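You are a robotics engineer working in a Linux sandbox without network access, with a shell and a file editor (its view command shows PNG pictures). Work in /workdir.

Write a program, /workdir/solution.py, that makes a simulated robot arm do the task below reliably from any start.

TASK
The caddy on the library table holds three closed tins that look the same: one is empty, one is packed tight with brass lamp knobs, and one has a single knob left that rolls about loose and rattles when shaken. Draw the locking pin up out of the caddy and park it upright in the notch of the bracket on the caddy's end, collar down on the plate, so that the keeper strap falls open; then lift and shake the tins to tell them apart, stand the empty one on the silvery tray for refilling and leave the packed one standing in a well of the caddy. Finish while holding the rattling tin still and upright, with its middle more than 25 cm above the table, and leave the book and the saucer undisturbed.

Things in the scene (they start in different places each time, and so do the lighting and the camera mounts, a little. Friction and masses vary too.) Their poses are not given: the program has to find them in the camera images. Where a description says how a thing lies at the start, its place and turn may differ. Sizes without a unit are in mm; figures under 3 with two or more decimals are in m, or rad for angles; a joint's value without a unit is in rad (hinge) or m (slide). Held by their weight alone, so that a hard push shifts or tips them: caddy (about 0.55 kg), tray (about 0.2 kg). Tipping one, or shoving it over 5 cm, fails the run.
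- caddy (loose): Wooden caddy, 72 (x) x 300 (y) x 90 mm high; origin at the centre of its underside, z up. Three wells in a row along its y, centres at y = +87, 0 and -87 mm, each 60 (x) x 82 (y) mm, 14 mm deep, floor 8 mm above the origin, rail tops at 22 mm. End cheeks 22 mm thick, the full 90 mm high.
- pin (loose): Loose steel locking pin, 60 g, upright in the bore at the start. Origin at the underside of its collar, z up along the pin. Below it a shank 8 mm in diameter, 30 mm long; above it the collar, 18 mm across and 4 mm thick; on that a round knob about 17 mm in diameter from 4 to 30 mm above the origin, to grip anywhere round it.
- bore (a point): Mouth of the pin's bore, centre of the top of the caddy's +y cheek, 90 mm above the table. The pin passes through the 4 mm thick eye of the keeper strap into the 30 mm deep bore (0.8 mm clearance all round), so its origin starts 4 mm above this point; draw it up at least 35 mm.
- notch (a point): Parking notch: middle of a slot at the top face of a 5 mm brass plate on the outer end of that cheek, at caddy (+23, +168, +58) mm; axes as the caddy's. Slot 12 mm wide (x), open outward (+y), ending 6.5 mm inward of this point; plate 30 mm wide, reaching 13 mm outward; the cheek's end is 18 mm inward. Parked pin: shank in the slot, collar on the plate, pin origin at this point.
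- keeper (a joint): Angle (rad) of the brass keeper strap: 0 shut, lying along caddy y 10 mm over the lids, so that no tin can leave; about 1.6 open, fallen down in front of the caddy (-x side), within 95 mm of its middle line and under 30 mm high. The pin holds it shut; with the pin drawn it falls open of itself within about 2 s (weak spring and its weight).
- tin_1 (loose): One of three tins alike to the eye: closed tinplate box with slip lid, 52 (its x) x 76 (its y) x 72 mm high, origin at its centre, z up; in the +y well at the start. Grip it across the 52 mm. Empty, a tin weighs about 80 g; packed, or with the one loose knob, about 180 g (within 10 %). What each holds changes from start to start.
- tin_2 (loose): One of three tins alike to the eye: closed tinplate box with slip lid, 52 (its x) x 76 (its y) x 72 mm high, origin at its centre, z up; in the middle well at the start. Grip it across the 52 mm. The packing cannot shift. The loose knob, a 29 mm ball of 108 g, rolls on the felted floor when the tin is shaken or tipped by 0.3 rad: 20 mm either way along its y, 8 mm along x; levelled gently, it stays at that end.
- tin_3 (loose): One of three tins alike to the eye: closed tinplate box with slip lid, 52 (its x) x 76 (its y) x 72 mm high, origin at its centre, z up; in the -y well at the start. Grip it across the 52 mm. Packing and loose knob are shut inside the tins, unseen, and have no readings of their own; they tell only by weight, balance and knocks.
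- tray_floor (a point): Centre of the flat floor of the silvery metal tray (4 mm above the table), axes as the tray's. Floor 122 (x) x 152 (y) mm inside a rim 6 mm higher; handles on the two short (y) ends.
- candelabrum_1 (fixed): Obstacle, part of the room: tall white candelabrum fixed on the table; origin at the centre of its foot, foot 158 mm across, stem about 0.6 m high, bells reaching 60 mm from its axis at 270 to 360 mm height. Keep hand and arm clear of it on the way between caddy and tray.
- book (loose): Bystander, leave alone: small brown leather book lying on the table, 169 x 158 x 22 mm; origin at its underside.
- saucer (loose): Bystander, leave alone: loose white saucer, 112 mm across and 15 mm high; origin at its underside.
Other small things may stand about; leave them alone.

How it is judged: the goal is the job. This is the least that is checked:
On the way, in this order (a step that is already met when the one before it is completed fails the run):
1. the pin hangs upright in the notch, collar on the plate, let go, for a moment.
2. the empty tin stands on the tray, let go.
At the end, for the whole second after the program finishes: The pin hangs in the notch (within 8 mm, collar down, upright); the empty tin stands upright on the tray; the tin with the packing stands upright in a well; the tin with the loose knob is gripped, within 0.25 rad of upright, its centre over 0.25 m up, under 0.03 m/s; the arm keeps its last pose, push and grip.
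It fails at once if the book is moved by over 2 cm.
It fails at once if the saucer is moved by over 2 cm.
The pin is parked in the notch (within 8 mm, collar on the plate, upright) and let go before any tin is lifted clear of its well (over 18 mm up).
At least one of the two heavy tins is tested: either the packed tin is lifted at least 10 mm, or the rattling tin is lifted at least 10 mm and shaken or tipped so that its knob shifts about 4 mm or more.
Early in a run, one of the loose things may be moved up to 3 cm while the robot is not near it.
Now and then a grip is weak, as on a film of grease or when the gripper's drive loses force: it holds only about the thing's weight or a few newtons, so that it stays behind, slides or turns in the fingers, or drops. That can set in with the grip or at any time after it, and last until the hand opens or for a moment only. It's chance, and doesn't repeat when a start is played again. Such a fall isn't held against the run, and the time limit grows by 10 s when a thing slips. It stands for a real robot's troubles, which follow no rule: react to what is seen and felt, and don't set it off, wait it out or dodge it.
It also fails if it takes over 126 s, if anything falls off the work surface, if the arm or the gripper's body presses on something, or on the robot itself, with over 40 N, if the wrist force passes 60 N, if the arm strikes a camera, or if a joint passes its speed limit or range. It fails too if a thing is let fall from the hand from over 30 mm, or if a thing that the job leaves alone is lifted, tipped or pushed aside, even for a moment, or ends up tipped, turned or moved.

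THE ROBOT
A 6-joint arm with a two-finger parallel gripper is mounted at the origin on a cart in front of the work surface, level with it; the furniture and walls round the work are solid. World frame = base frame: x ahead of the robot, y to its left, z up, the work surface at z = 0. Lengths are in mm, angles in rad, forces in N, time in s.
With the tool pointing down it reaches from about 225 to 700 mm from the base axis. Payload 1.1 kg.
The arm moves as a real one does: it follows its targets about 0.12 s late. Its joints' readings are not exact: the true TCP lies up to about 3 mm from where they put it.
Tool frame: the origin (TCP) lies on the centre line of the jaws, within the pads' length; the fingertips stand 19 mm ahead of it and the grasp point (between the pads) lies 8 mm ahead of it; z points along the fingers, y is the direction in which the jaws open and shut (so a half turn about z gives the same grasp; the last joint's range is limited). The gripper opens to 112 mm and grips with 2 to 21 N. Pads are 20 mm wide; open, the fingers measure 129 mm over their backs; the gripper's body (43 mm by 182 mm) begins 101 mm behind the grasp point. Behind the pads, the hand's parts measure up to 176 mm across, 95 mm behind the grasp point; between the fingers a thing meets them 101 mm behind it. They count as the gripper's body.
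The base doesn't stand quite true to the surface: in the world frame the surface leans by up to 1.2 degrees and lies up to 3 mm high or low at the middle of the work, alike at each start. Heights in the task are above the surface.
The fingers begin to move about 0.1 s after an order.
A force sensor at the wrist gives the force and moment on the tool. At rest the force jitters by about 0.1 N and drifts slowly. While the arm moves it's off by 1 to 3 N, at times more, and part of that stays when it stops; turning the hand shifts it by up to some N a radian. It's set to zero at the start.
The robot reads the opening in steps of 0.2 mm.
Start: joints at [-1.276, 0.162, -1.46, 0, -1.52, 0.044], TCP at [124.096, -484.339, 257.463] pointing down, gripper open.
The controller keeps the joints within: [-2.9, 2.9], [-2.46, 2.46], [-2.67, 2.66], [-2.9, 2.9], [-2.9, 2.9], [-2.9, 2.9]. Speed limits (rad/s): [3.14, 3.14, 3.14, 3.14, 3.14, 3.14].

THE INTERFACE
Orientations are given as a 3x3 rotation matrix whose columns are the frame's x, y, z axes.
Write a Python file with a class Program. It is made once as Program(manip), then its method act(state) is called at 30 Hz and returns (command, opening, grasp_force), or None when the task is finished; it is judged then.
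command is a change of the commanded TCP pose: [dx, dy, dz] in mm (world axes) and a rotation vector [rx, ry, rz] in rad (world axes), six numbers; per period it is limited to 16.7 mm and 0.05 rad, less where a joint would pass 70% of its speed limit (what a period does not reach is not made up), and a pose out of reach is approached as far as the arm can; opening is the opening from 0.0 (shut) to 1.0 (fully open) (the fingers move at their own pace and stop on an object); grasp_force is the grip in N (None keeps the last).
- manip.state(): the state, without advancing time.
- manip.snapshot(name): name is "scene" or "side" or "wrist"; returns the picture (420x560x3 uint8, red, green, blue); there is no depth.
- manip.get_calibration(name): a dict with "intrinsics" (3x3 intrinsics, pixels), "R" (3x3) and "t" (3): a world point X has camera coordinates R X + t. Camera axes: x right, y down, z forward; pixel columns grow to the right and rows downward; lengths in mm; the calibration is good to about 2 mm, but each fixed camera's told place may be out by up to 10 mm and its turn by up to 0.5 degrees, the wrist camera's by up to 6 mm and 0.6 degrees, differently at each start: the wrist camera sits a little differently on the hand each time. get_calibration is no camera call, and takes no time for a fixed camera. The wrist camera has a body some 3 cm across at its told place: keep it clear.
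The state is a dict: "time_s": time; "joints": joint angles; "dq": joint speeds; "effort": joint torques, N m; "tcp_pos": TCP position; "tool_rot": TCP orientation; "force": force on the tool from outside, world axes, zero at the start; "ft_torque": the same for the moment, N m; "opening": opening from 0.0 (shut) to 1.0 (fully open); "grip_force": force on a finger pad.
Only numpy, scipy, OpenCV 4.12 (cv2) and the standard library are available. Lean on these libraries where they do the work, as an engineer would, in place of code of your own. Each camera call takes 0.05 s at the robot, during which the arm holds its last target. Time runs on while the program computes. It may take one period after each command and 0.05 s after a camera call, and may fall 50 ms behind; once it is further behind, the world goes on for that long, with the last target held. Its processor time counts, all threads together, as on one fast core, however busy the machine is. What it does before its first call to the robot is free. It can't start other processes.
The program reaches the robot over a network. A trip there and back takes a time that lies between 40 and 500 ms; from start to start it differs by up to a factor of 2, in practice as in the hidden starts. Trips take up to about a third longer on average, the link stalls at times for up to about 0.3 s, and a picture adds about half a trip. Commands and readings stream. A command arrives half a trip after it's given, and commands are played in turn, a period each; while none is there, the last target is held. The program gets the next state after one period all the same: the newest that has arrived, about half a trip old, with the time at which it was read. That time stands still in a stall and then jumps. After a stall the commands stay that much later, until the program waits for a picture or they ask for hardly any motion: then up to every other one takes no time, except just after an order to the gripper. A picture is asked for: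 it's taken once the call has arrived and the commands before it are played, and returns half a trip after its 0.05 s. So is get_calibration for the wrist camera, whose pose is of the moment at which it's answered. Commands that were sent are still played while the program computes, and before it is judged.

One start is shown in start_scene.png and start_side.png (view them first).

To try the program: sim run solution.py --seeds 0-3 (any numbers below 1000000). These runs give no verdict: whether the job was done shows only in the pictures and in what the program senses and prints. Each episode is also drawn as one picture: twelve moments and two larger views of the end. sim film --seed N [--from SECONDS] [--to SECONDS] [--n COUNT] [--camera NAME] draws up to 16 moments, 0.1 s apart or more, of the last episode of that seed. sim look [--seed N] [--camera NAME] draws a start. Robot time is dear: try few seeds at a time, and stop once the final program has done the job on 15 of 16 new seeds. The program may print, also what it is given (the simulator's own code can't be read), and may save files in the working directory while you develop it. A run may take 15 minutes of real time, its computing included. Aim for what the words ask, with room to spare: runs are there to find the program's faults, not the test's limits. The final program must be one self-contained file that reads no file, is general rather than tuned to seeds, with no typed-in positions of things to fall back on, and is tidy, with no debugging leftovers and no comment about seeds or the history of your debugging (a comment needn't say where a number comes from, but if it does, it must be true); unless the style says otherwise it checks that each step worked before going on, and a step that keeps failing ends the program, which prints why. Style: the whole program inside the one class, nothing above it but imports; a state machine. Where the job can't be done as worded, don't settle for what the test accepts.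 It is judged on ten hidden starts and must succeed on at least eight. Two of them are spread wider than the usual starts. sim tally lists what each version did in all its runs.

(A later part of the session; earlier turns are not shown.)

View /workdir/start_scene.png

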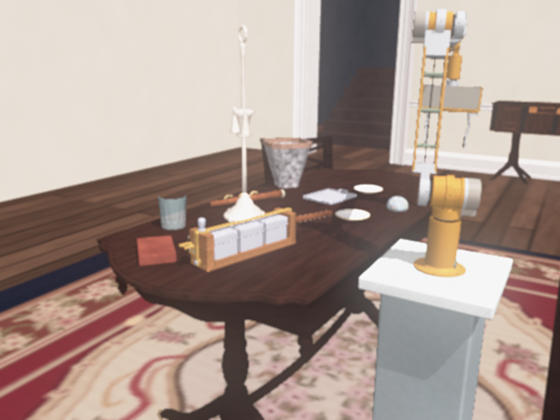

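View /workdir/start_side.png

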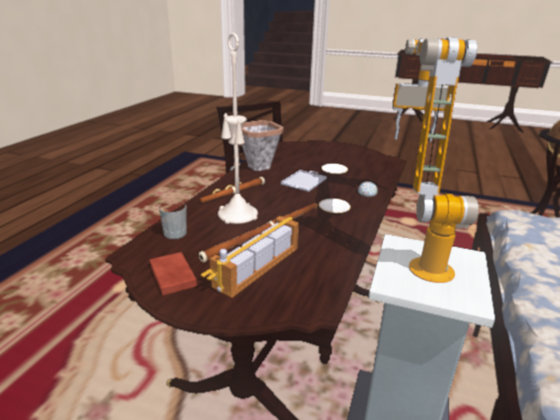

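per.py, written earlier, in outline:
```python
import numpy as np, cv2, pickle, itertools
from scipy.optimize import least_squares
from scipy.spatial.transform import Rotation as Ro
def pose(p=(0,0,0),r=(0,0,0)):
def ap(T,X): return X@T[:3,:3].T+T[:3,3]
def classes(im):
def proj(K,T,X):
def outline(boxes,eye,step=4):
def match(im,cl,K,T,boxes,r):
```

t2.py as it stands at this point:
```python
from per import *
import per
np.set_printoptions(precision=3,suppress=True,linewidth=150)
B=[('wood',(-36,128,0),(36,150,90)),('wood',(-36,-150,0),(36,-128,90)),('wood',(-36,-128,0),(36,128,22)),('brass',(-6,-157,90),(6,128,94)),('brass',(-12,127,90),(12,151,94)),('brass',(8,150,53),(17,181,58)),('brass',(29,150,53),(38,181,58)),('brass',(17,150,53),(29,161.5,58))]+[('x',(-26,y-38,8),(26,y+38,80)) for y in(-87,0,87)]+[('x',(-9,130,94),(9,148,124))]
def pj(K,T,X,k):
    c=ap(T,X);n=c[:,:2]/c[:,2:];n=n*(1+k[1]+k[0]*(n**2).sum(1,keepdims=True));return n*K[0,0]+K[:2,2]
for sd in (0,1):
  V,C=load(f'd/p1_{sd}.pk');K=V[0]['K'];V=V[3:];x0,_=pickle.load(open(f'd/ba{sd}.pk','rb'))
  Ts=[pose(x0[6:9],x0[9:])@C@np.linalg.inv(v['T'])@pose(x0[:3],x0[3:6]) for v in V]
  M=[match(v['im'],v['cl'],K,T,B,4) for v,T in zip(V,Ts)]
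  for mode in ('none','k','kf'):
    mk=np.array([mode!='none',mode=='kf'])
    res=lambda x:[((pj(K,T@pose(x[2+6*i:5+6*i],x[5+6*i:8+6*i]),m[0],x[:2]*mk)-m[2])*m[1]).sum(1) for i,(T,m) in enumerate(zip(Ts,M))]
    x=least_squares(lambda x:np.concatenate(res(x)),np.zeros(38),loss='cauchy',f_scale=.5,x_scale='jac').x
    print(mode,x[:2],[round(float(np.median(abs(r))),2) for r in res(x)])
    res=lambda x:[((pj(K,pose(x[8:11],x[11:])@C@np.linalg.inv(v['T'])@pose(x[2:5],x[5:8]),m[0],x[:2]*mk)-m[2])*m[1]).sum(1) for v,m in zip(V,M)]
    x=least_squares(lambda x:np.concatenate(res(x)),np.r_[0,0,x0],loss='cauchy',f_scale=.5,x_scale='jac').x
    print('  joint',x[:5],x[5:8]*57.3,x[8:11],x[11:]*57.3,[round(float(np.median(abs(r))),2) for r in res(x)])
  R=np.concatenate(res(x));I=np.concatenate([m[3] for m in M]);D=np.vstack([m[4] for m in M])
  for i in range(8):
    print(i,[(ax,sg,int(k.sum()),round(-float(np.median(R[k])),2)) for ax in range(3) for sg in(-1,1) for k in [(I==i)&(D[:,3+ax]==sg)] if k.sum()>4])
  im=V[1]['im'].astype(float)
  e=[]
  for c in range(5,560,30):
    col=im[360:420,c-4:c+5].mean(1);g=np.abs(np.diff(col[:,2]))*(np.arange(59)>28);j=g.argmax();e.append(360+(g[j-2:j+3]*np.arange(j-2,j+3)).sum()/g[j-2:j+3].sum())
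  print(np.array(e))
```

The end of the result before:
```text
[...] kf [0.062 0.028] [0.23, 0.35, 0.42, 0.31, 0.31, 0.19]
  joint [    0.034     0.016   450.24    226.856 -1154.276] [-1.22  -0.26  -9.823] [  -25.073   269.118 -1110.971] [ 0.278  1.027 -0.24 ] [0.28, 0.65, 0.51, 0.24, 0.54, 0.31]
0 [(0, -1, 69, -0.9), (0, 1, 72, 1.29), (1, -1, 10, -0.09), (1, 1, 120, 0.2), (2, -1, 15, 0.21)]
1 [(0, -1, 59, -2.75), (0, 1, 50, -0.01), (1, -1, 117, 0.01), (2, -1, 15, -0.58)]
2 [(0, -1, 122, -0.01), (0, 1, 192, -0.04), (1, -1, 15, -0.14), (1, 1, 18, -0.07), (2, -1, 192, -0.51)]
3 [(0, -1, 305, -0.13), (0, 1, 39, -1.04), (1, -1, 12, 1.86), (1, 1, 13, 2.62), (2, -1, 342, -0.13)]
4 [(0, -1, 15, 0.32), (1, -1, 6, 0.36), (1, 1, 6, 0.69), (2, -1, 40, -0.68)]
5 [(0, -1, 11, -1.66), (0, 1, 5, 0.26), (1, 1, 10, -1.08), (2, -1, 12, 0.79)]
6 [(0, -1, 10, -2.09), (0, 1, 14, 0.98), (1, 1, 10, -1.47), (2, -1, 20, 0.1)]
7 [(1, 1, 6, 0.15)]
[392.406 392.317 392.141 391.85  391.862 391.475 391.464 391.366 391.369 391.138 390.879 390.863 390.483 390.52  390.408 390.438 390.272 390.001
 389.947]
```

```bash
cd /workdir; cat > t3.py <<'E'
from per import *
np.set_printoptions(precision=3,suppress=True,linewidth=150)
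B=[('wood',(-36,128,0),(36,150,90)),('wood',(-36,-150,0),(36,-128,90)),('wood',(-36,-128,0),(36,128,22)),('brass',(-6,-157,90),(6,128,94)),('brass',(-12,127,90),(12,151,94)),('brass',(8,150,53),(17,181,58)),('brass',(29,150,53),(38,181,58)),('brass',(17,150,53),(29,161.5,58))]+[('x',(-26,y-38,8),(26,y+38,80)) for y in(-87,0,87)]+[('x',(-9,130,94),(9,148,124))]
for sd in (0,1):
  V,C=load(f'd/p1_{sd}.pk');K=V[0]['K'];V=V[3:];x0,_=pickle.load(open(f'd/ba{sd}.pk','rb'))
  Ts=[pose(x0[6:9],x0[9:])@C@np.linalg.inv(v['T'])@pose(x0[:3],x0[3:6]) for v in V]
  M=[match(v['im'],v['cl'],K,T,B,4) for v,T in zip(V,Ts)]
  def PP(m,x):
    P=m[0].copy();P[(m[3]==3)|(m[3]==4),0]+=x[0];P[m[3]==1]-=m[4][m[3]==1,3:]*x[1];return P
  res=lambda x:[((proj(K,pose(x[8:11],x[11:14])@C@np.linalg.inv(pose(x[14+3*i:17+3*i])@v['T'])@pose(x[2:5],x[5:8]),PP(m,x))-m[2])*m[1]).sum(1) for i,(v,m) in enumerate(zip(V,M))]
  x=least_squares(lambda x:np.r_[np.concatenate(res(x)),x[8:11]/6,x[14:].reshape(-1,1).repeat(30,1).ravel()*.3],np.r_[0,0,x0,np.zeros(18)],loss='cauchy',f_scale=.5,x_scale='jac').x
  print('  joint',x[:5],x[5:8]*57.3,x[8:11],x[11:14]*57.3,[round(float(np.median(abs(r))),2) for r in res(x)]);print(x[14:].reshape(-1,3))
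  R=np.concatenate(res(x));I=np.concatenate([m[3] for m in M]);D=np.vstack([m[4] for m in M])
  for i in range(8):
    print(i,[(ax,sg,int(k.sum()),round(-float(np.median(R[k])),2)) for ax in range(3) for sg in(-1,1) for k in [(I==i)&(D[:,3+ax]==sg)] if k.sum()>4])
  Cc=pose(x[8:11],x[11:14])@C
  im=cv2.resize(V[1]['im'][220:330,100:380],None,fx=6,fy=6,interpolation=cv2.INTER_NEAREST)
  for CC,col in((C,(255,0,0)),(Cc,(0,255,0))):
   for s in(-1,1):
    u=proj(K,CC,np.array([[10,56*s,19],[-10,56*s,19],[-10,56*s,-3],[10,56*s,-3.]]))
    cv2.polylines(im,[((u-[100,220]+.5)*6).astype(np.int32)],True,col)
  cv2.imwrite(f'v{sd}.png',im[...,::-1])
cv2.imwrite('v.png',np.vstack([cv2.imread('v0.png'),cv2.imread('v1.png')]))
E
python3 t3.py
```

View /workdir/v.png

```text
  joint [ -1.945   0.212 474.204 145.185  -3.61 ] [ -0.961  -0.375 -25.62 ] [4.914 0.629 0.065] [-0.552 -0.872 -0.261] [0.2, 0.4, 0.25, 0.35, 0.39, 0.36]
[[-0.223  1.779  0.135]
 [ 0.836 -1.198  0.055]
 [-0.843  0.036 -1.285]
 [ 0.334  0.441 -0.153]
 [ 0.001 -0.132  0.291]
 [-0.1   -0.377  0.535]]
0 [(0, -1, 63, -0.04), (0, 1, 109, -0.05), (1, -1, 43, 0.28), (1, 1, 67, -0.07), (2, -1, 43, 0.06)]
1 [(0, -1, 54, 0.06), (0, 1, 53, -0.63), (1, -1, 53, -0.09), (2, -1, 10, -0.56)]
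2 [(0, -1, 134, 0.08), (0, 1, 195, 0.03), (1, -1, 12, 0.19), (1, 1, 10, 0.1), (2, -1, 170, -0.04)]
3 [(0, -1, 197, -0.04), (0, 1, 249, -0.22), (1, -1, 6, 1.9), (1, 1, 10, 3.14), (2, -1, 200, -0.25)]
4 [(0, -1, 15, 0.15), (0, 1, 14, 0.26), (2, -1, 38, -0.59)]
5 [(0, 1, 21, -0.5), (1, 1, 9, -1.19), (2, -1, 23, -0.44)]
6 [(0, 1, 31, -0.59), (1, 1, 10, -1.13), (2, -1, 23, -0.62)]
7 [(1, 1, 6, -0.14)]
  joint [ -2.111   1.125 450.633 225.442  -4.507] [-1.272  0.678 -9.754] [-5.128  0.926  0.209] [-0.315  0.123 -0.311] [0.27, 0.49, 0.54, 0.22, 0.38, 0.23]
[[-0.571  0.778 -0.748]
 [ 0.77  -1.105  0.122]
 [-0.418  0.524  0.071]
 [ 0.497  0.086 -0.147]
 [-0.414 -0.089  0.145]
 [ 0.207 -0.36   0.467]]
0 [(0, -1, 69, 0.07), (0, 1, 72, 0.08), (1, -1, 10, 0.62), (1, 1, 120, 0.11), (2, -1, 15, 0.23)]
1 [(0, -1, 59, -0.42), (0, 1, 50, 0.28), (1, -1, 117, 0.0), (2, -1, 15, 0.09)]
2 [(0, -1, 122, -0.24), (0, 1, 192, -0.07), (1, -1, 15, 0.3), (1, 1, 18, 1.09), (2, -1, 192, -0.25)]
3 [(0, -1, 305, -0.19), (0, 1, 39, -0.48), (1, -1, 12, 0.52), (1, 1, 13, 3.83), (2, -1, 342, -0.16)]
4 [(0, -1, 15, 0.17), (1, -1, 6, 1.15), (1, 1, 6, 0.3), (2, -1, 40, -0.7)]
5 [(0, -1, 11, -0.43), (0, 1, 5, -0.37), (1, 1, 10, -0.1), (2, -1, 12, -0.37)]
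6 [(0, -1, 10, -0.72), (0, 1, 14, -0.25), (1, 1, 10, -0.17), (2, -1, 20, -0.18)]
7 [(1, 1, 6, 0.34)]
```

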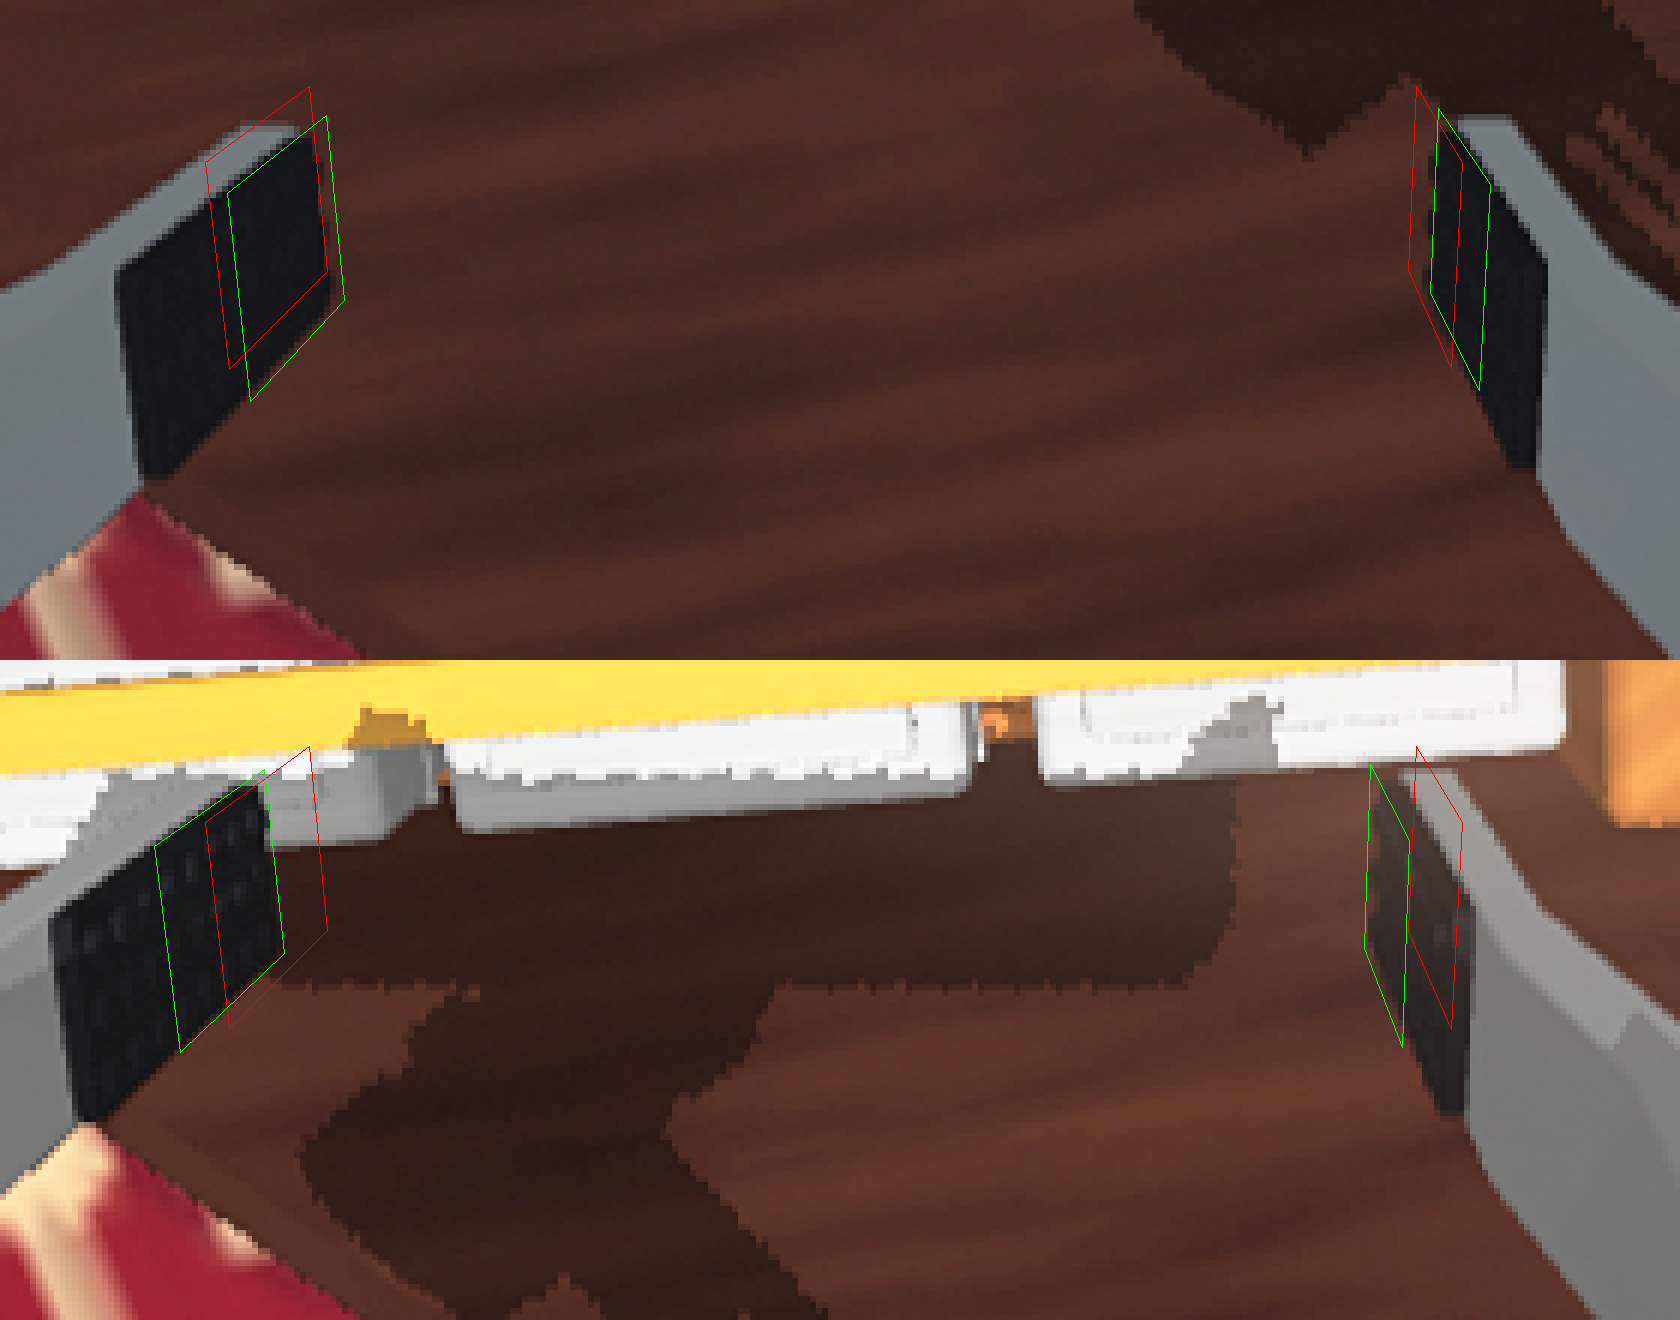

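```bash
cd /workdir; cat >> t3.py <<'E'
E
sed -i 's/^  Cc=pose(x\[8:11\],x\[11:14\])@C/&;pickle.dump((Cc,C),open(f"d\/cc{sd}.pk","wb"))/' t3.py; python3 t3.py >/dev/null
cat > t4.py <<'E'
from per import *
np.set_printoptions(precision=2,suppress=True,linewidth=150)
S=[]
for sd in (0,1):
  V,C=load(f'd/p1_{sd}.pk');K=V[0]['K'];Cc,_=pickle.load(open(f'd/cc{sd}.pk','rb'))
  for v in V:
    h,s,vv=cv2.split(cv2.cvtColor(v['im'],cv2.COLOR_RGB2HSV));v['cl']['pad']=(vv<70)&(v['im'][...,0].astype(int)-v['im'][...,2]<12)
  S.append((V[:6],Cc,C))
x=np.r_[10,59,-19,np.zeros(6)]
bx=lambda x:[('pad',(-x[0],56,x[2]),(x[0],x[1],19)),('pad',(-x[0],-x[1],x[2]),(x[0],-56,19))]
for r in (6,4,3,2,2):
  M=[[match(v['im'],v['cl'],K,Cc@pose(x[3+3*i:6+3*i]),bx(x),r) for v in V] for i,(V,Cc,C) in enumerate(S)];x0=x.copy()
  def PP(P,x):
    P=P.copy();a=np.isclose(abs(P[:,0]),x0[0]);P[a,0]=np.sign(P[a,0])*x[0];a=np.isclose(abs(P[:,1]),x0[1]);P[a,1]=np.sign(P[a,1])*x[1];P[np.isclose(P[:,2],x0[2]),2]=x[2];return P
  res=lambda x:np.concatenate([((proj(K,S[i][1]@pose(x[3+3*i:6+3*i]),PP(m[0],x))-m[2])*m[1]).sum(1) for i in(0,1) for m in M[i]])
  x=least_squares(res,x,loss='cauchy',f_scale=.5).x;print(x,len(res(x)),np.median(abs(res(x))))
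for i,(V,Cc,C) in enumerate(S): print(np.linalg.inv(Cc@pose(x[3+3*i:6+3*i]))[:3,3]-np.linalg.inv(C)[:3,3])
E
python3 t4.py; for s in 10 11 12 13 14 15 16 17 18 19 20 21; do sim look --seed $s --camera side; done >/dev/null; python3 - <<'E'
import cv2,numpy as np
im=[cv2.resize(cv2.imread(f'/workdir/pics/look_{i}.png')[110:350,90:430],None,fx=1.5,fy=1.5) for i in range(6,18)]
cv2.imwrite('/workdir/v.png',np.vstack([np.hstack(im[k:k+3]) for k in (0,3,6,9)]))
E
```

View /workdir/v.png

```text
[  9.21  58.17 -15.56  -0.64  -0.64  -1.81   0.11   0.61  -1.9 ] 632 0.1480010473880105
[  9.16  58.33 -15.02  -0.74  -0.66  -2.04  -0.03   0.53  -2.01] 555 0.13195703231801378
[  9.17  58.3  -15.09  -0.74  -0.66  -2.04  -0.01   0.54  -2.01] 555 0.12535506450035425
[  9.16  58.32 -15.05  -0.75  -0.66  -2.05  -0.02   0.54  -2.02] 555 0.12849238689912879
[  9.17  58.31 -15.07  -0.74  -0.65  -2.05  -0.02   0.54  -2.02] 555 0.12332554059129414
[ 1.38 -4.26  2.2 ]
[0.94 4.59 2.03]
```

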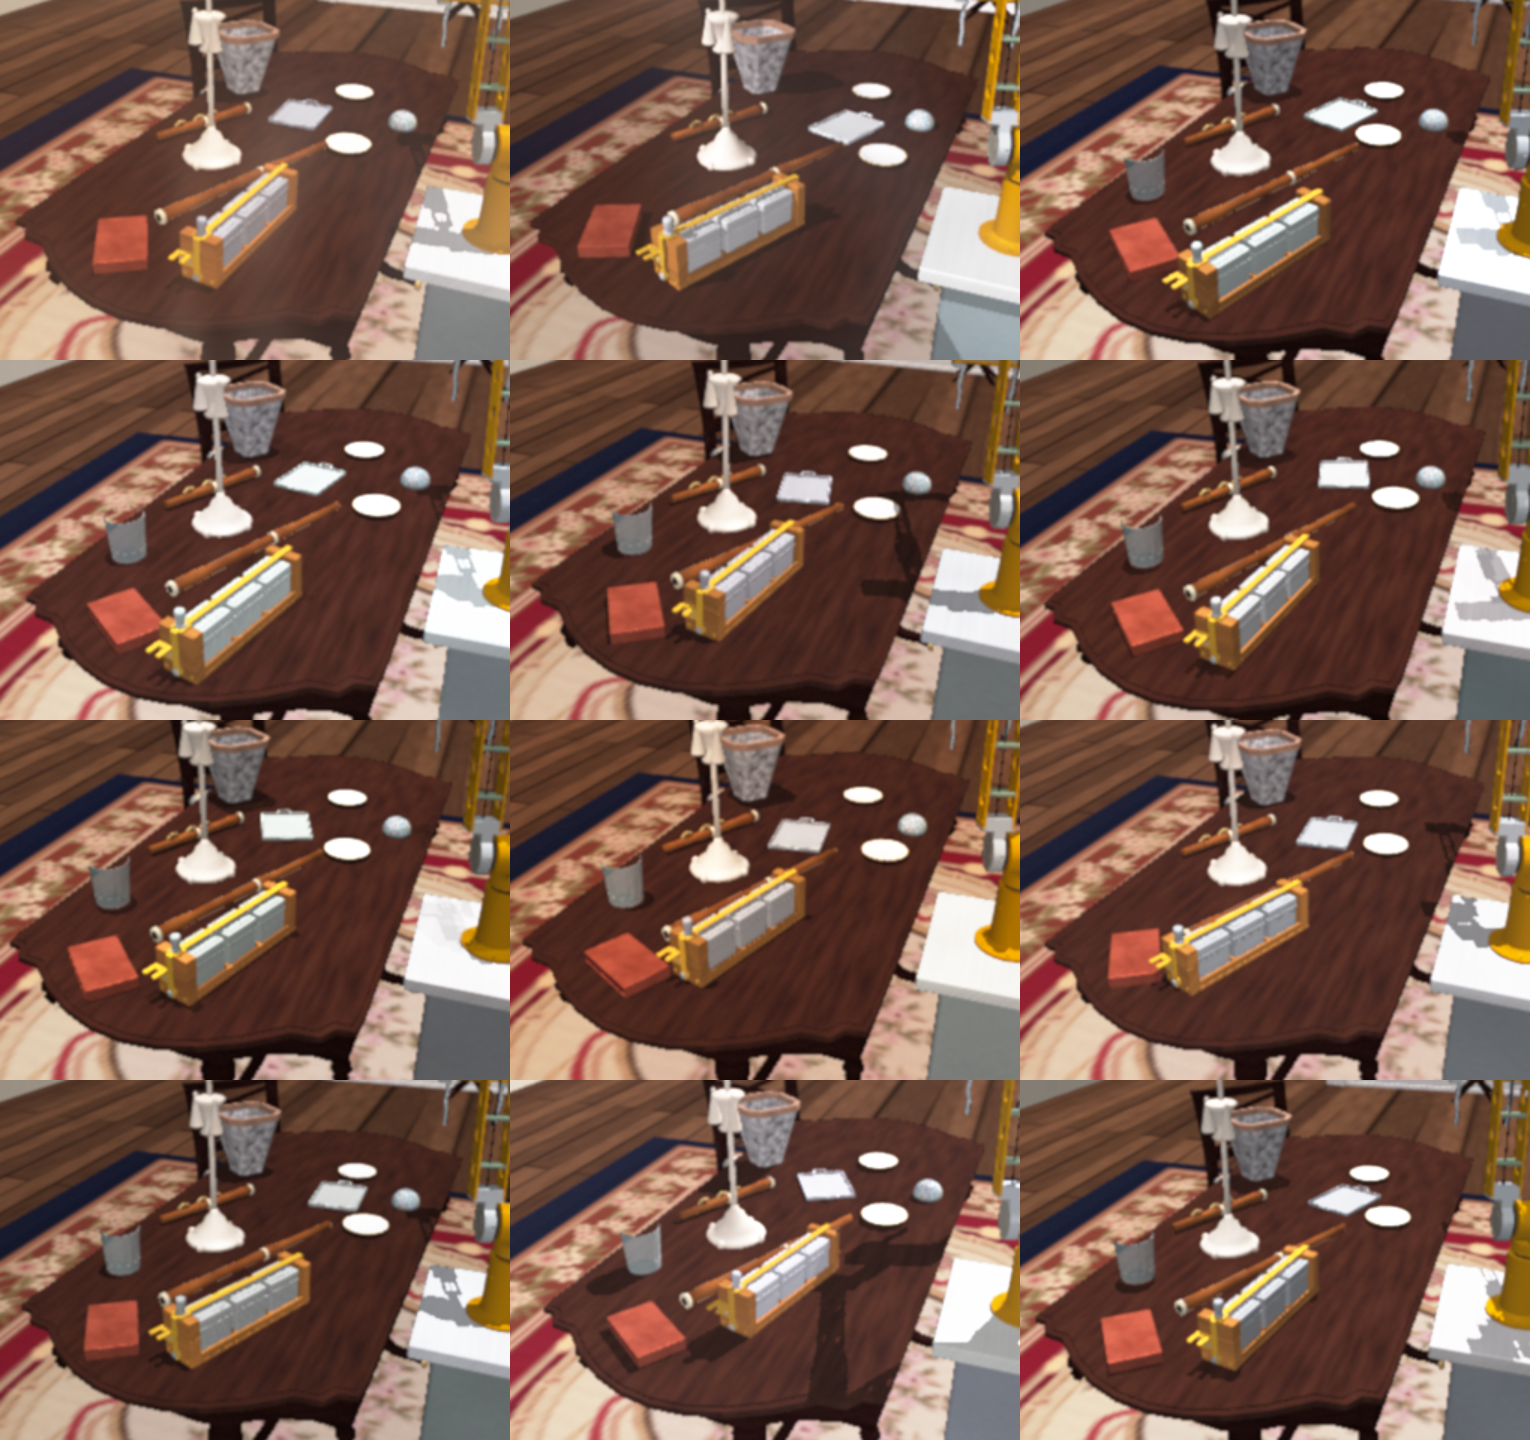

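```bash
cd /workdir; cat > solution.py <<'E'
import itertools
from types import SimpleNamespace

import cv2
import numpy as np
from scipy.optimize import least_squares
from scipy.spatial.transform import Rotation


class Program:
    RATE = 30
    STROKE = 112.0
    WELLS = (87.0, 0.0, -87.0)
    PADS = [("pad", (-9.2, 56, -15), (9.2, 58.3, 19)), ("pad", (-9.2, -58.3, -15), (9.2, -56, 19))]
    CADDY = [("wood", (-36, 128, 0), (36, 150, 90)), ("wood", (-35.5, -149.5, 0), (35.5, -128.5, 89.5)),
             ("wood", (-36, -128, 0), (36, 128, 22)), ("brass", (8, 150, 53), (17, 181, 58)),
             ("brass", (29, 150, 53), (38, 181, 58)), ("brass", (17, 150, 53), (29, 161.5, 58))
             ] + [(None, (-27, y - 39, 8), (27, y + 39, 80)) for y in WELLS]
    STRAP = [("brass", (-8, -157, 90), (4, 128, 94)), (None, (-14, 127, 90), (10, 157, 94)),
             (None, (-9, 130, 94), (9, 148, 124))]
    TRAY = [("steel", (-63, -78, 0), (63, 78, 10))]
    ACROSS = np.array([[0, 1, 0, 0], [1, 0, 0, 0], [0, 0, -1, 0], [0, 0, 0, 1.0]])

    class Stop(Exception):
        pass

    def __init__(self, manip):
        self.manip = manip
        self.now = manip.state()
        self.goal = self.tool()
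        lens = manip.get_calibration("wrist")
        self.K = np.array(lens["intrinsics"])
        self.mount = self.frame(lens["R"], lens["t"]) @ self.tool()
        self.jaws, self.force = self.STROKE, 15.0
        self.caddy = self.tray = None
        self.kind = {}
        self.steps = self.survey()

    def act(self, state):
        self.now = state
        while True:
            try:
                return next(self.steps), self.jaws / self.STROKE, self.force
            except StopIteration as done:
                if done.value is None:
                    return None
                self.say(done.value.__name__)
                self.steps = done.value()
            except self.Stop as why:
                self.say(f"giving up: {why}")
                return None

    def say(self, text):
        print(f"{self.now['time_s']:6.1f} s  {text}")

    def survey(self):
        start = np.arctan2(self.goal[1, 3], self.goal[0, 3])
        for bearing in start + 0.62 * np.arange(1, 5):
            yield from self.move(self.pose(turn=(0, 0, bearing)) @ self.pose((320, 0, 320), (np.pi, 0, 0))
                                 @ self.pose(turn=(0, 0.3, 0)), 450)
            view = yield from self.look()
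            self.calibrate(view)
            if self.tray is None:
                self.tray = self.find_tray(view)
            if self.caddy is None:
                self.caddy = self.find_caddy(view)
            if self.tray is not None and self.caddy is not None:
                return self.draw_pin
        raise self.Stop("not found")

    def over(self, x, y, z):
        return self.caddy @ self.pose((x, y, z + 8)) @ self.ACROSS

    def refit(self, view, boxes, radii, tilt):
        self.caddy, score = self.fit(view, boxes, self.caddy, (10, 10, 3, tilt, tilt, .1), radii)
        self.say(f"caddy {self.caddy[:3,3].round(1)} {np.degrees(Rotation.from_matrix(self.caddy[:3,:3]).as_euler('xyz')).round(2)} {score:.2f}")

    def draw_pin(self):
        yield from self.move(self.over(-20, -50, 260))
        view = yield from self.look()
        self.calibrate(view)
        self.refit(view, self.CADDY + self.STRAP, (30, 15, 8, 4, 2), .01)
        self.jaws = 60
        yield from self.move(self.over(0, 110, 150))
        view = yield from self.look()
        self.refit(view, self.CADDY + self.STRAP, (8, 4, 2), .001)
        self.jaws = 40
        yield from self.move(self.over(0, 139, 145))
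        yield from self.move(self.over(0, 139, 112), 100)
        yield from self.settle()
        print(self.tool()[:3,3]-self.goal[:3,3], (yield from self.wrench()))
        yield from self.look()
        yield from self.grip(0)
        print(self.now["opening"]*112, (yield from self.wrench()))
        yield from self.look()
        yield from self.move(self.over(0, 139, 155), 60)
        yield from self.settle()
        print(self.now["opening"]*112, (yield from self.wrench()))
        yield from self.look()
        yield from self.move(self.over(23, 170, 155), 100)
        yield from self.move(self.over(23, 170, 112), 100)
        view = yield from self.look()
        self.refit(view, self.CADDY, (6, 3, 2), .001)
        yield from self.move(self.over(23, 170, 112), 100)
        yield from self.move(self.over(23, 170, 80), 50)
        yield from self.look()
        yield from self.touch(8)
        yield from self.grip(36)
        yield from self.move(self.over(23, 170, 130))
        self.jaws = 112
        yield from self.move(self.over(0, 130, 150))
        view = yield from self.look()
        self.refit(view, self.CADDY, (8, 4, 2), .001)
        yield from self.move(self.over(0, -50, 220))
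        view = yield from self.look()
        self.refit(view, self.CADDY, (8, 4, 2), .001)
        return self.tins

    def tins(self):
        for y in self.WELLS:
            self.jaws = 80
            yield from self.move(self.over(0, y, 112))
            yield from self.move(self.over(0, y, 52), 150)
            yield from self.settle()
            tare = yield from self.wrench()
            yield from self.grip(0)
            yield from self.move(self.over(0, y, 52 + 34), 100)
            yield from self.look()
            w = (yield from self.wrench()) - tare
            self.say(f"tin {y} {w.round(3)} {self.now['opening']*112:.1f}")
            if w[2] > -1.25:
                self.empty = y
            else:
                station = self.over(-145, 0, 52 + 25)
                yield from self.move(self.over(-145, 0, 52 + 34))
                for tip in (.42, -.42, .42):
                    yield from self.move(station @ self.pose((0, 0, 30)) @ self.pose(turn=(0, tip, 0)) @ self.pose((0, 0, -30)))
                    yield from self.wait(.4)
                    yield from self.move(station, spin=.8)
                    yield from self.settle()
                    w = (yield from self.wrench()) - tare
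                    self.say(f"tip {tip} {(w.reshape(2,3) @ station[:3,:3]).ravel().round(3)}")
                yield from self.look()
                yield from self.move(self.over(-145, 0, 52 + 34))
                yield from self.move(self.over(0, y, 52 + 34))
            yield from self.move(self.over(0, y, 52 + 4), 60)
            yield from self.touch(8)
            yield from self.grip(80)
            yield from self.move(self.over(0, y, 112))
        y = self.empty
        yield from self.move(self.over(0, y, 112))
        yield from self.move(self.over(0, y, 52), 150)
        yield from self.grip(0)
        yield from self.move(self.over(0, y, 52 + 34), 100)
        yield from self.move(self.over(-145, 0, 52 + 45))
        out = self.tray[:3, 3] / np.linalg.norm(self.tray[:3, 3])
        spot = max((self.tray @ self.pose(turn=(0, 0, k * np.pi / 2)) for k in range(4)), key=lambda T: T[:3, 1] @ out)
        at = lambda y, z: spot @ self.pose((0, y, z + 8)) @ self.ACROSS
        yield from self.move(at(-80, 110), 300)
        view = yield from self.look()
        spot2, score = self.fit(view, self.TRAY, self.tray, (20, 20, 5, .005, .005, .1), (30, 15, 8, 4, 2))
        print(self.tray[:3, 3], spot2[:3, 3], score)
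        yield from self.move(at(0, 80))
        yield from self.move(at(0, 48 + 8), 100)
        yield from self.touch(16)
        yield from self.grip(80)
        yield from self.move(at(-60, 150))
        yield from self.look()

    # Motion and touch

    def tool(self):
        return self.frame(self.now["tool_rot"], self.now["tcp_pos"])

    def step(self, target):
        turn = Rotation.from_matrix(target[:3, :3] @ self.goal[:3, :3].T).as_rotvec()
        shift = target[:3, 3] - self.goal[:3, 3]
        self.goal = target
        yield np.r_[shift, turn]

    def wait(self, seconds):
        for _ in range(round(seconds * self.RATE)):
            yield from self.step(self.goal)

    def move(self, target, speed=350, spin=1.3):
        start = self.goal
        shift = target[:3, 3] - start[:3, 3]
        turn = Rotation.from_matrix(target[:3, :3] @ start[:3, :3].T).as_rotvec()
        length = np.linalg.norm(shift)
        seconds = max(1.5 * length / speed, 1.5 * np.linalg.norm(turn) / spin, np.sqrt(6 * length / 1200), 0.1)
        for u in np.linspace(0, 1, int(seconds * self.RATE) + 2)[1:]:
            share = u * u * (3 - 2 * u)
            yield from self.step(self.frame(Rotation.from_rotvec(share * turn).as_matrix() @ start[:3, :3],
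                                            start[:3, 3] + share * shift))

    def settle(self):
        yield from self.wait(0.2)
        for _ in range(int(1.2 * self.RATE)):
            error = np.linalg.inv(self.goal) @ self.tool()
            if (np.linalg.norm(error[:3, 3]) < 1.5 and np.abs(error[:3, :3] - np.eye(3)).max() < 0.006
                    and np.abs(self.now["dq"]).max() < 0.015):
                return
            yield from self.step(self.goal)

    def wrench(self, samples=10):
        readings = []
        for _ in range(samples):
            yield from self.step(self.goal)
            readings.append(np.r_[self.now["force"], self.now["ft_torque"]])
        return np.mean(readings, axis=0)

    def grip(self, width):
        self.jaws = width
        for _ in range(2 * self.RATE):
            yield from self.step(self.goal)
            if self.now["grip_force"] > 0.7 * self.force if width == 0 else self.now["opening"] * self.STROKE > width - 4:
                break

    def touch(self, depth):
        yield from self.settle()
        free = (yield from self.wrench(4))[2]
        for _ in range(int(depth / 0.2)):
            yield from self.step(self.pose((0, 0, -0.2)) @ self.goal)
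            if self.now["force"][2] - free > 1.5:
                self.say(f"touch {(np.linalg.inv(self.caddy) @ self.tool())[:3,3].round(1)} {self.tool()[:3,3].round(1)}")
                yield from self.move(self.tool())
                return True
        return False

    # Vision

    @staticmethod
    def frame(rotation, position):
        T = np.eye(4)
        T[:3, :3], T[:3, 3] = rotation, position
        return T

    @classmethod
    def pose(cls, shift=(0, 0, 0), turn=(0, 0, 0)):
        return cls.frame(cv2.Rodrigues(np.array(turn, float))[0], shift)

    def project(self, T, points):
        pixels = (points @ T[:3, :3].T + T[:3, 3]) @ self.K.T
        return pixels[:, :2] / pixels[:, 2:]

    def camera(self, view):
        return self.mount @ np.linalg.inv(view.tool)

    def look(self):
        yield from self.wait(0.3)
        image = self.manip.snapshot("wrist")
        self.now = self.manip.state()
        return self.segment(image, self.tool())

    @staticmethod
    def segment(image, tool):
        hue, sat, val = cv2.split(cv2.cvtColor(image, cv2.COLOR_RGB2HSV))
        rgb = image.astype(np.float32)
        masks = {"brass": (hue >= 19) & (hue <= 35) & (sat > 90) & (val > 70),
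                 "wood": (hue >= 9) & (hue < 19) & (sat > 90) & (val > 85),
                 "steel": (sat < 48) & (val > 70),
                 "pad": (val < 75) & (rgb[..., 0] - rgb[..., 2] < 12)}
        return SimpleNamespace(rgb=rgb, tool=tool, masks={k: m.astype(np.uint8) for k, m in masks.items()})

    @staticmethod
    def outline(boxes, eye):
        rows = []
        for index, (colour, *ends) in enumerate(boxes):
            ends = np.array(ends, float)
            facing = np.array([eye < ends[0], eye > ends[1]])
            for a, i, j in itertools.product(range(3), (0, 1), (0, 1)):
                b, c = (a + 1) % 3, (a + 2) % 3
                length = ends[1, a] - ends[0, a]
                if colour is None or length < 6 or facing[i, b] == facing[j, c]:
                    continue
                edge = np.zeros((max(2, int(length / 4)), 10))
                edge[:, a] = np.linspace(ends[0, a] + 2, ends[1, a] - 2, len(edge))
                edge[:, [b, c, 3 + a, 9]] = ends[i, b], ends[j, c], 1, index
                edge[:, 6 + (c if facing[i, b] else b)] = 2 * (j if facing[i, b] else i) - 1
                rows.append(edge)
        rows = np.vstack(rows)
        for _, low, high in boxes:
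            hits = (np.array([np.add(low, 0.2), np.add(high, -0.2)])[:, None] - rows[:, :3]) / (eye - rows[:, :3] + 1e-9)
            rows = rows[np.maximum(hits.min(0).max(1), 0) >= hits.max(0).min(1)]
        return rows[:, :3], rows[:, 3:6], rows[:, 6:9], np.array([boxes[int(i)][0] for i in rows[:, 9]])

    def edges(self, view, boxes, T, radius):
        points, along, outward, colours = self.outline(boxes, np.linalg.inv(T)[:3, 3])
        pixels = self.project(T, points)
        normals = (self.project(T, points + along) - pixels)[:, ::-1] * (1, -1)
        normals *= np.sign(np.sum(normals * (self.project(T, points + outward) - pixels), axis=1))[:, None]
        normals /= np.linalg.norm(normals, axis=1)[:, None] + 1e-9
        offsets = np.arange(-radius - 2, radius + 2.1, 0.5)
        rays = (pixels[:, None] + offsets[:, None] * normals[:, None]).astype(np.float32)
        inside = np.zeros(rays.shape[:2], bool)
        for colour in set(colours):
            inside[colours == colour] = cv2.remap(view.masks[colour], rays[colours == colour], None, cv2.INTER_NEAREST)
        profile = cv2.remap(view.rgb, rays, None, cv2.INTER_LINEAR, borderMode=cv2.BORDER_REPLICATE)
        slope = np.linalg.norm(np.gradient(profile, axis=1), axis=2)
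        merit = slope[:, 4:-4] * (inside[:, :-8] & ~inside[:, 8:]) / (1 + (offsets[4:-4] / radius) ** 2)
        around = merit.argmax(1)[:, None] + np.arange(2, 7)
        weights = np.take_along_axis(slope, around, 1) ** 2 + 1e-9
        found = pixels + np.average(offsets[around], 1, weights)[:, None] * normals
        shown = np.all((pixels > 2) & (pixels < (557, 360)), axis=1)
        good = shown & (merit.max(1) > 4)
        return points[good], normals[good], found[good], shown.sum()

    def fit(self, view, boxes, guess, spread, radii):
        seen = self.camera(view) @ guess
        x = np.zeros(6)
        moved = lambda x: self.pose(x[:3] * spread[:3], x[3:] * spread[3:])
        for radius in radii:
            points, normals, found, shown = self.edges(view, boxes, seen @ moved(x), radius)
            if len(points) < 12:
                return guess, 0.0
            miss = lambda x: np.sum((self.project(seen @ moved(x), points) - found) * normals, axis=1)
            x = least_squares(lambda x: np.r_[np.arcsinh(miss(x) * 4 / radius), 2 * x], x, method="lm",
                              ftol=1e-4, xtol=1e-4).x
        return guess @ moved(x), np.sum(np.abs(miss(x)) < 1.5) / shown

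    def calibrate(self, view):
        pads, score = self.fit(view, self.PADS, view.tool, (5, 5, 3, 1e-4, 1e-4, 0.006), (12, 6, 3, 2))
        change = np.linalg.inv(view.tool) @ pads
        self.say(f"pads {change[:3,3].round(2)} {change[1,0]:.4f} {score:.2f}")
        if score > 0.6:
            self.mount = self.mount @ change

    def blobs(self, view, mask, height):
        eye = np.linalg.inv(self.camera(view))
        for contour in cv2.findContours(mask[:360], cv2.RETR_EXTERNAL, cv2.CHAIN_APPROX_NONE)[0]:
            if len(contour) > 40:
                rays = np.c_[contour[:, 0], np.ones(len(contour))] @ np.linalg.inv(self.K).T @ eye[:3, :3].T
                yield (eye[:2, 3] + rays[:, :2] * (height - eye[2, 3]) / rays[:, 2:]).astype(np.float32)

    @staticmethod
    def rectangle(blob):
        centre, size, degrees = cv2.minAreaRect(blob)
        return np.array(centre), sorted(size), np.radians(degrees + 90 * (size[0] > size[1]))

    def find_tray(self, view):
        mask = cv2.morphologyEx(view.masks["steel"], cv2.MORPH_CLOSE, np.ones((3, 3)))
        mask = cv2.morphologyEx(mask, cv2.MORPH_OPEN, cv2.getStructuringElement(cv2.MORPH_ELLIPSE, (13, 13)))
        for blob in self.blobs(view, mask, 5):
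            centre, (width, length), yaw = self.rectangle(blob)
            if abs(width - 126) < 16 and abs(length - 156) < 18 and cv2.contourArea(blob) > 0.86 * width * length:
                tray, score = self.fit(view, self.TRAY, self.pose((*centre, 0), (0, 0, yaw)),
                                       (10, 10, 5, 0.003, 0.003, 0.1), (6, 3, 2))
                self.say(f"tray {width:.1f} {length:.1f} {tray[:3,3].round(1)} {yaw:.2f} {score:.2f}")
                if score > 0.6:
                    return tray
        return None

    def find_caddy(self, view):
        fits = []
        for blob in self.blobs(view, cv2.morphologyEx(view.masks["brass"], cv2.MORPH_CLOSE, np.ones((3, 3))), 92):
            centre, (width, length), _ = self.rectangle(blob)
            if 270 < length < 380 and width < 90:
                line = cv2.fitLine(blob, cv2.DIST_HUBER, 0, 0.01, 0.01).ravel().astype(float)
                for axis in (line[:2], -line[:2]):
                    origin = line[2:] + axis * (np.min((blob - line[2:]) @ axis) + 157)
                    guess = self.pose((*origin, 0), (0, 0, np.arctan2(-axis[0], axis[1])))
                    fits.append(self.fit(view, self.CADDY + self.STRAP, guess, (10, 10, 4, 0.005, 0.005, 0.1), (10, 5, 2)))
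                    self.say(f"caddy? {fits[-1][0][:3,3].round(1)} {axis.round(2)} {fits[-1][1]:.2f}")
        caddy, score = max(fits, key=lambda fit: fit[1], default=(None, 0))
        return caddy if score > 0.5 else None
E
cat > wrap.py <<'E'

import pickle as _pk, time as _tm, os as _os
_Base = Program
class Program(_Base):
    def __init__(s, m):
        s._log=[]; s._views=[]; s._said=[]
        super().__init__(m); s._mount0=s.mount.copy()
    def look(s,*a,**k):
        v = yield from super().look(*a,**k)
        s._views.append(dict(im=v.rgb.astype(np.uint8),tool=v.tool,mount=s.mount.copy(),t=s.now['time_s'],caddy=s.caddy,tray=s.tray,state=s.steps.__name__,opening=s.now['opening']*112))
        return v
    def act(s, st):
        r=None
        try:
            r=super().act(st)
            if r is not None and hasattr(s,'_inject'): r=s._inject(r)
            s._log.append(dict(st,goal=s.goal,jaws=s.jaws,state=s.steps.__name__))
            return r
        finally:
            if r is None or (st['time_s']>124 and not hasattr(s,'_d')):
                s._d=1
                fn='/workdir/d/r%d.pk'%(int(_tm.time()*10)%1000000); print(fn, 'mount shift',(np.linalg.inv(s.mount)[:3,3]-np.linalg.inv(s._mount0)[:3,3]).round(2))
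                _pk.dump(dict(log=s._log,views=s._views,K=s.K,mount0=s._mount0),open(fn,'wb'))
E
cat > off.py <<'E'
import pickle,numpy as np,cv2,importlib,solution
np.set_printoptions(precision=2,suppress=True,linewidth=160)
def mk(d):
    p=solution.Program.__new__(solution.Program);p.K=d['K'];p.mount=d['mount0'].copy();p.now={'time_s':0};return p
def ld(n): return pickle.load(open(f'/workdir/d/r{n}.pk','rb'))
def sheet(ims,fn='v.png',w=3,sc=1):
    ims=[cv2.resize(np.ascontiguousarray(i),None,fx=sc,fy=sc) for i in ims];ims+=[ims[0]*0]*(-len(ims)%w)
    cv2.imwrite(fn,np.vstack([np.hstack(ims[k:k+w]) for k in range(0,len(ims),w)])[...,::-1])
def lab(d): return [cv2.putText(v['im'][:385].copy(),'%d %s %.1f'%(i,v['state'],v['t']),(5,380),0,.6,(0,255,0),2) for i,v in enumerate(d['views'])]
E
python3 - <<'E'
from off import *
import per,time
for sd in (0,1):
  V,C=per.load(f'd/p1_{sd}.pk');p=mk(dict(K=V[0]['K'],mount0=C))
  for v in V[:5]:
    t=time.time();w=p.segment(v['im'],v['T']);p.calibrate(w);p.find_tray(w);p.find_caddy(w);print('--',time.time()-t)
E
```

```text
   0.0 s  pads [-2.82  1.74 -3.48] -0.0041 1.00
   0.0 s  tray 133.3 166.5 [ 454.2 -378.3   12.2] 0.22 0.94
-- 0.02206587791442871
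   0.0 s  pads [ 0.04 -0.03 -0.03] -0.0016 1.00
   0.0 s  tray 133.9 168.7 [ 457.2 -395.3    9.1] 0.23 0.95
-- 0.018021583557128906
   0.0 s  pads [ 0.03 -0.01  0.01] -0.0007 1.00
   0.0 s  tray 133.6 171.2 [ 456.7 -389.6   12.8] 0.22 0.95
-- 0.017512083053588867
   0.0 s  pads [ 0.02 -0.01 -0.01] -0.0002 1.00
   0.0 s  caddy? [471.9 146.3  -6.9] [0.46 0.89] 0.97
   0.0 s  caddy? [472.7 146.6  -6.9] [-0.46 -0.89] 0.79
-- 0.042852163314819336
   0.0 s  pads [-0.01  0.    0.01] -0.0001 1.00
   0.0 s  caddy? [472.3 148.1  -6.8] [0.46 0.89] 0.96
   0.0 s  caddy? [473.1 148.9  -5.6] [-0.46 -0.89] 0.67
-- 0.041010379791259766
   0.0 s  pads [-1.99 -3.98 -2.47] -0.0026 1.00
-- 0.01174616813659668
   0.0 s  pads [ 0.01 -0.02  0.04] -0.0012 0.96
   0.0 s  tray 133.8 168.6 [ 505.9 -430.5    7.9] 3.05 0.94
-- 0.015845298767089844
   0.0 s  pads [ 0.02 -0.02 -0.01] -0.0006 1.00
   0.0 s  tray 128.6 171.2 [ 506.1 -432.     1.5] 3.05 0.93
-- 0.016756772994995117
   0.0 s  pads [-0.   -0.01  0.  ] -0.0001 1.00
   0.0 s  caddy? [450.1 225.7  -7.5] [0.2  0.98] 0.91
   0.0 s  caddy? [450.1 222.6  -0.8] [-0.2  -0.98] 0.70
-- 0.04288625717163086
   0.0 s  pads [-0.06 -0.03  0.03] 0.0003 0.77
   0.0 s  caddy? [449.1 227.8  -8.3] [0.19 0.98] 0.91
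   0.0 s  caddy? [448.5 223.7  -2.3] [-0.19 -0.98] 0.72
-- 0.04168343544006348
```

```bash
cd /workdir; sed -i 's/(-63, -78, 0), (63, 78, 10)/(-67, -84, 0), (67, 84, 10)/; s/abs(width - 126) < 16 and abs(length - 156) < 18/abs(width - 134) < 16 and abs(length - 168) < 18/; s/1e-4, 1e-4, 0.006/1e-4, 1e-4, 0.02/' solution.py; cat solution.py wrap.py > dev.py; sim run dev.py --seeds 0
```

```text
seed 0: ran (87.0 s, 0.08 s of it while the program computed)
  peaks (forces smoothed over 0.04 s; joint_speed as a share of its limit): {'wrist_N': 23.04, 'joint_speed': 0.54}
  printed:
       2.2 s  pads [-2.61  1.59 -3.39] -0.0090 1.00
       2.2 s  tray 134.3 168.6 [ 467.1 -386.7  -22.7] 0.22 0.97
       3.9 s  pads [-0.05  0.05 -0.13] 0.0020 1.00
       3.9 s  caddy? [473.2 149.6  -5.2] [0.45 0.9 ] 0.83
       3.9 s  caddy? [473.1 150.1  -5.8] [-0.45 -0.9 ] 0.62
       3.9 s  draw_pin
       6.1 s  pads [-0.06  0.02 -0.04] 0.0009 1.00
       6.1 s  caddy [468.6 145.8  -6.7] [ -0.84   0.68 -25.75] 0.97
       7.9 s  caddy [470.1 145.9  -5.7] [ -0.85   0.67 -25.83] 0.82
    [ 0.19707547 -0.90520903  0.51275968] [ -6.77842739 -11.63642822   0.15923169  -0.39930253   0.21643455
       0.13246908]
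    16.531039426523296 [ -7.20714872 -11.71190059   0.75148389  -0.40136611   0.28992963
       0.13024143]
    16.531039426523296 [ -6.89179472 -11.51283685  -0.38321808  -0.3925806    0.21771736
       0.13189537]
      17.1 s  caddy [470.6 145.9  -6. ] [ -0.86   0.66 -25.83] 0.36
      20.4 s  touch [ 23.7 170.6  84.6] [567.6 289.8  75.7]
      23.0 s  caddy [470.8 145.8  -6.3] [ -0.87   0.66 -25.83] 0.74
      24.8 s  caddy [470.3 145.9  -6.5] [ -0.88   0.67 -25.73] 0.94
      24.8 s  tins
      29.6 s  tin 87.0 [-1.100e-02 -2.400e-02 -1.771e+00 -1.100e-02 -1.000e-03  3.000e-03] 52.2
      33.5 s  tip 0.42 [ 0.113  0.072  1.57  -0.019  0.021 -0.002]
      36.2 s  tip -0.42 [-0.042 -0.048  1.492 -0.008 -0.028 -0.004]
      39.0 s  tip 0.42 [ 0.09   0.032  1.712 -0.013  0.017 -0.003]
      43.9 s  touch [ 2.6 89.2 73.5] [512.6 225.7  65.6]
      49.8 s  tin 0.0 [-0.031 -0.239 -1.835 -0.004 -0.005  0.003] 52.2
      53.5 s  tip 0.42 [-0.098  0.115  1.774 -0.01   0.003 -0.006]
      56.2 s  tip -0.42 [-0.238  0.149  1.883 -0.008 -0.01  -0.005]
      59.0 s  tip 0.42 [ 0.042  0.035  1.856 -0.01   0.006 -0.007]
      63.4 s  touch [ 0.4  0.3 60.3] [471.8 146.5  53.8]
      69.3 s  tin -87.0 [-0.193  0.031 -0.831 -0.002  0.006 -0.005] 52.2
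      71.8 s  touch [  0.4 -86.7  60.1] [434.1  68.1  54.9]
    [ 467.11238129 -386.6873926   -22.71691569] [ 459.53205657 -397.60176255   -5.22422599] 0.7876106194690266
      83.0 s  touch [ 235.4 -485.6   60.2] [ 472.7 -393.2   58.3]
    /workdir/d/r223276.pk mount shift [ 2.6  -1.25  3.56]
seed 0 drawn, picture: /workdir/pics/film_5_0.png
1 run
```

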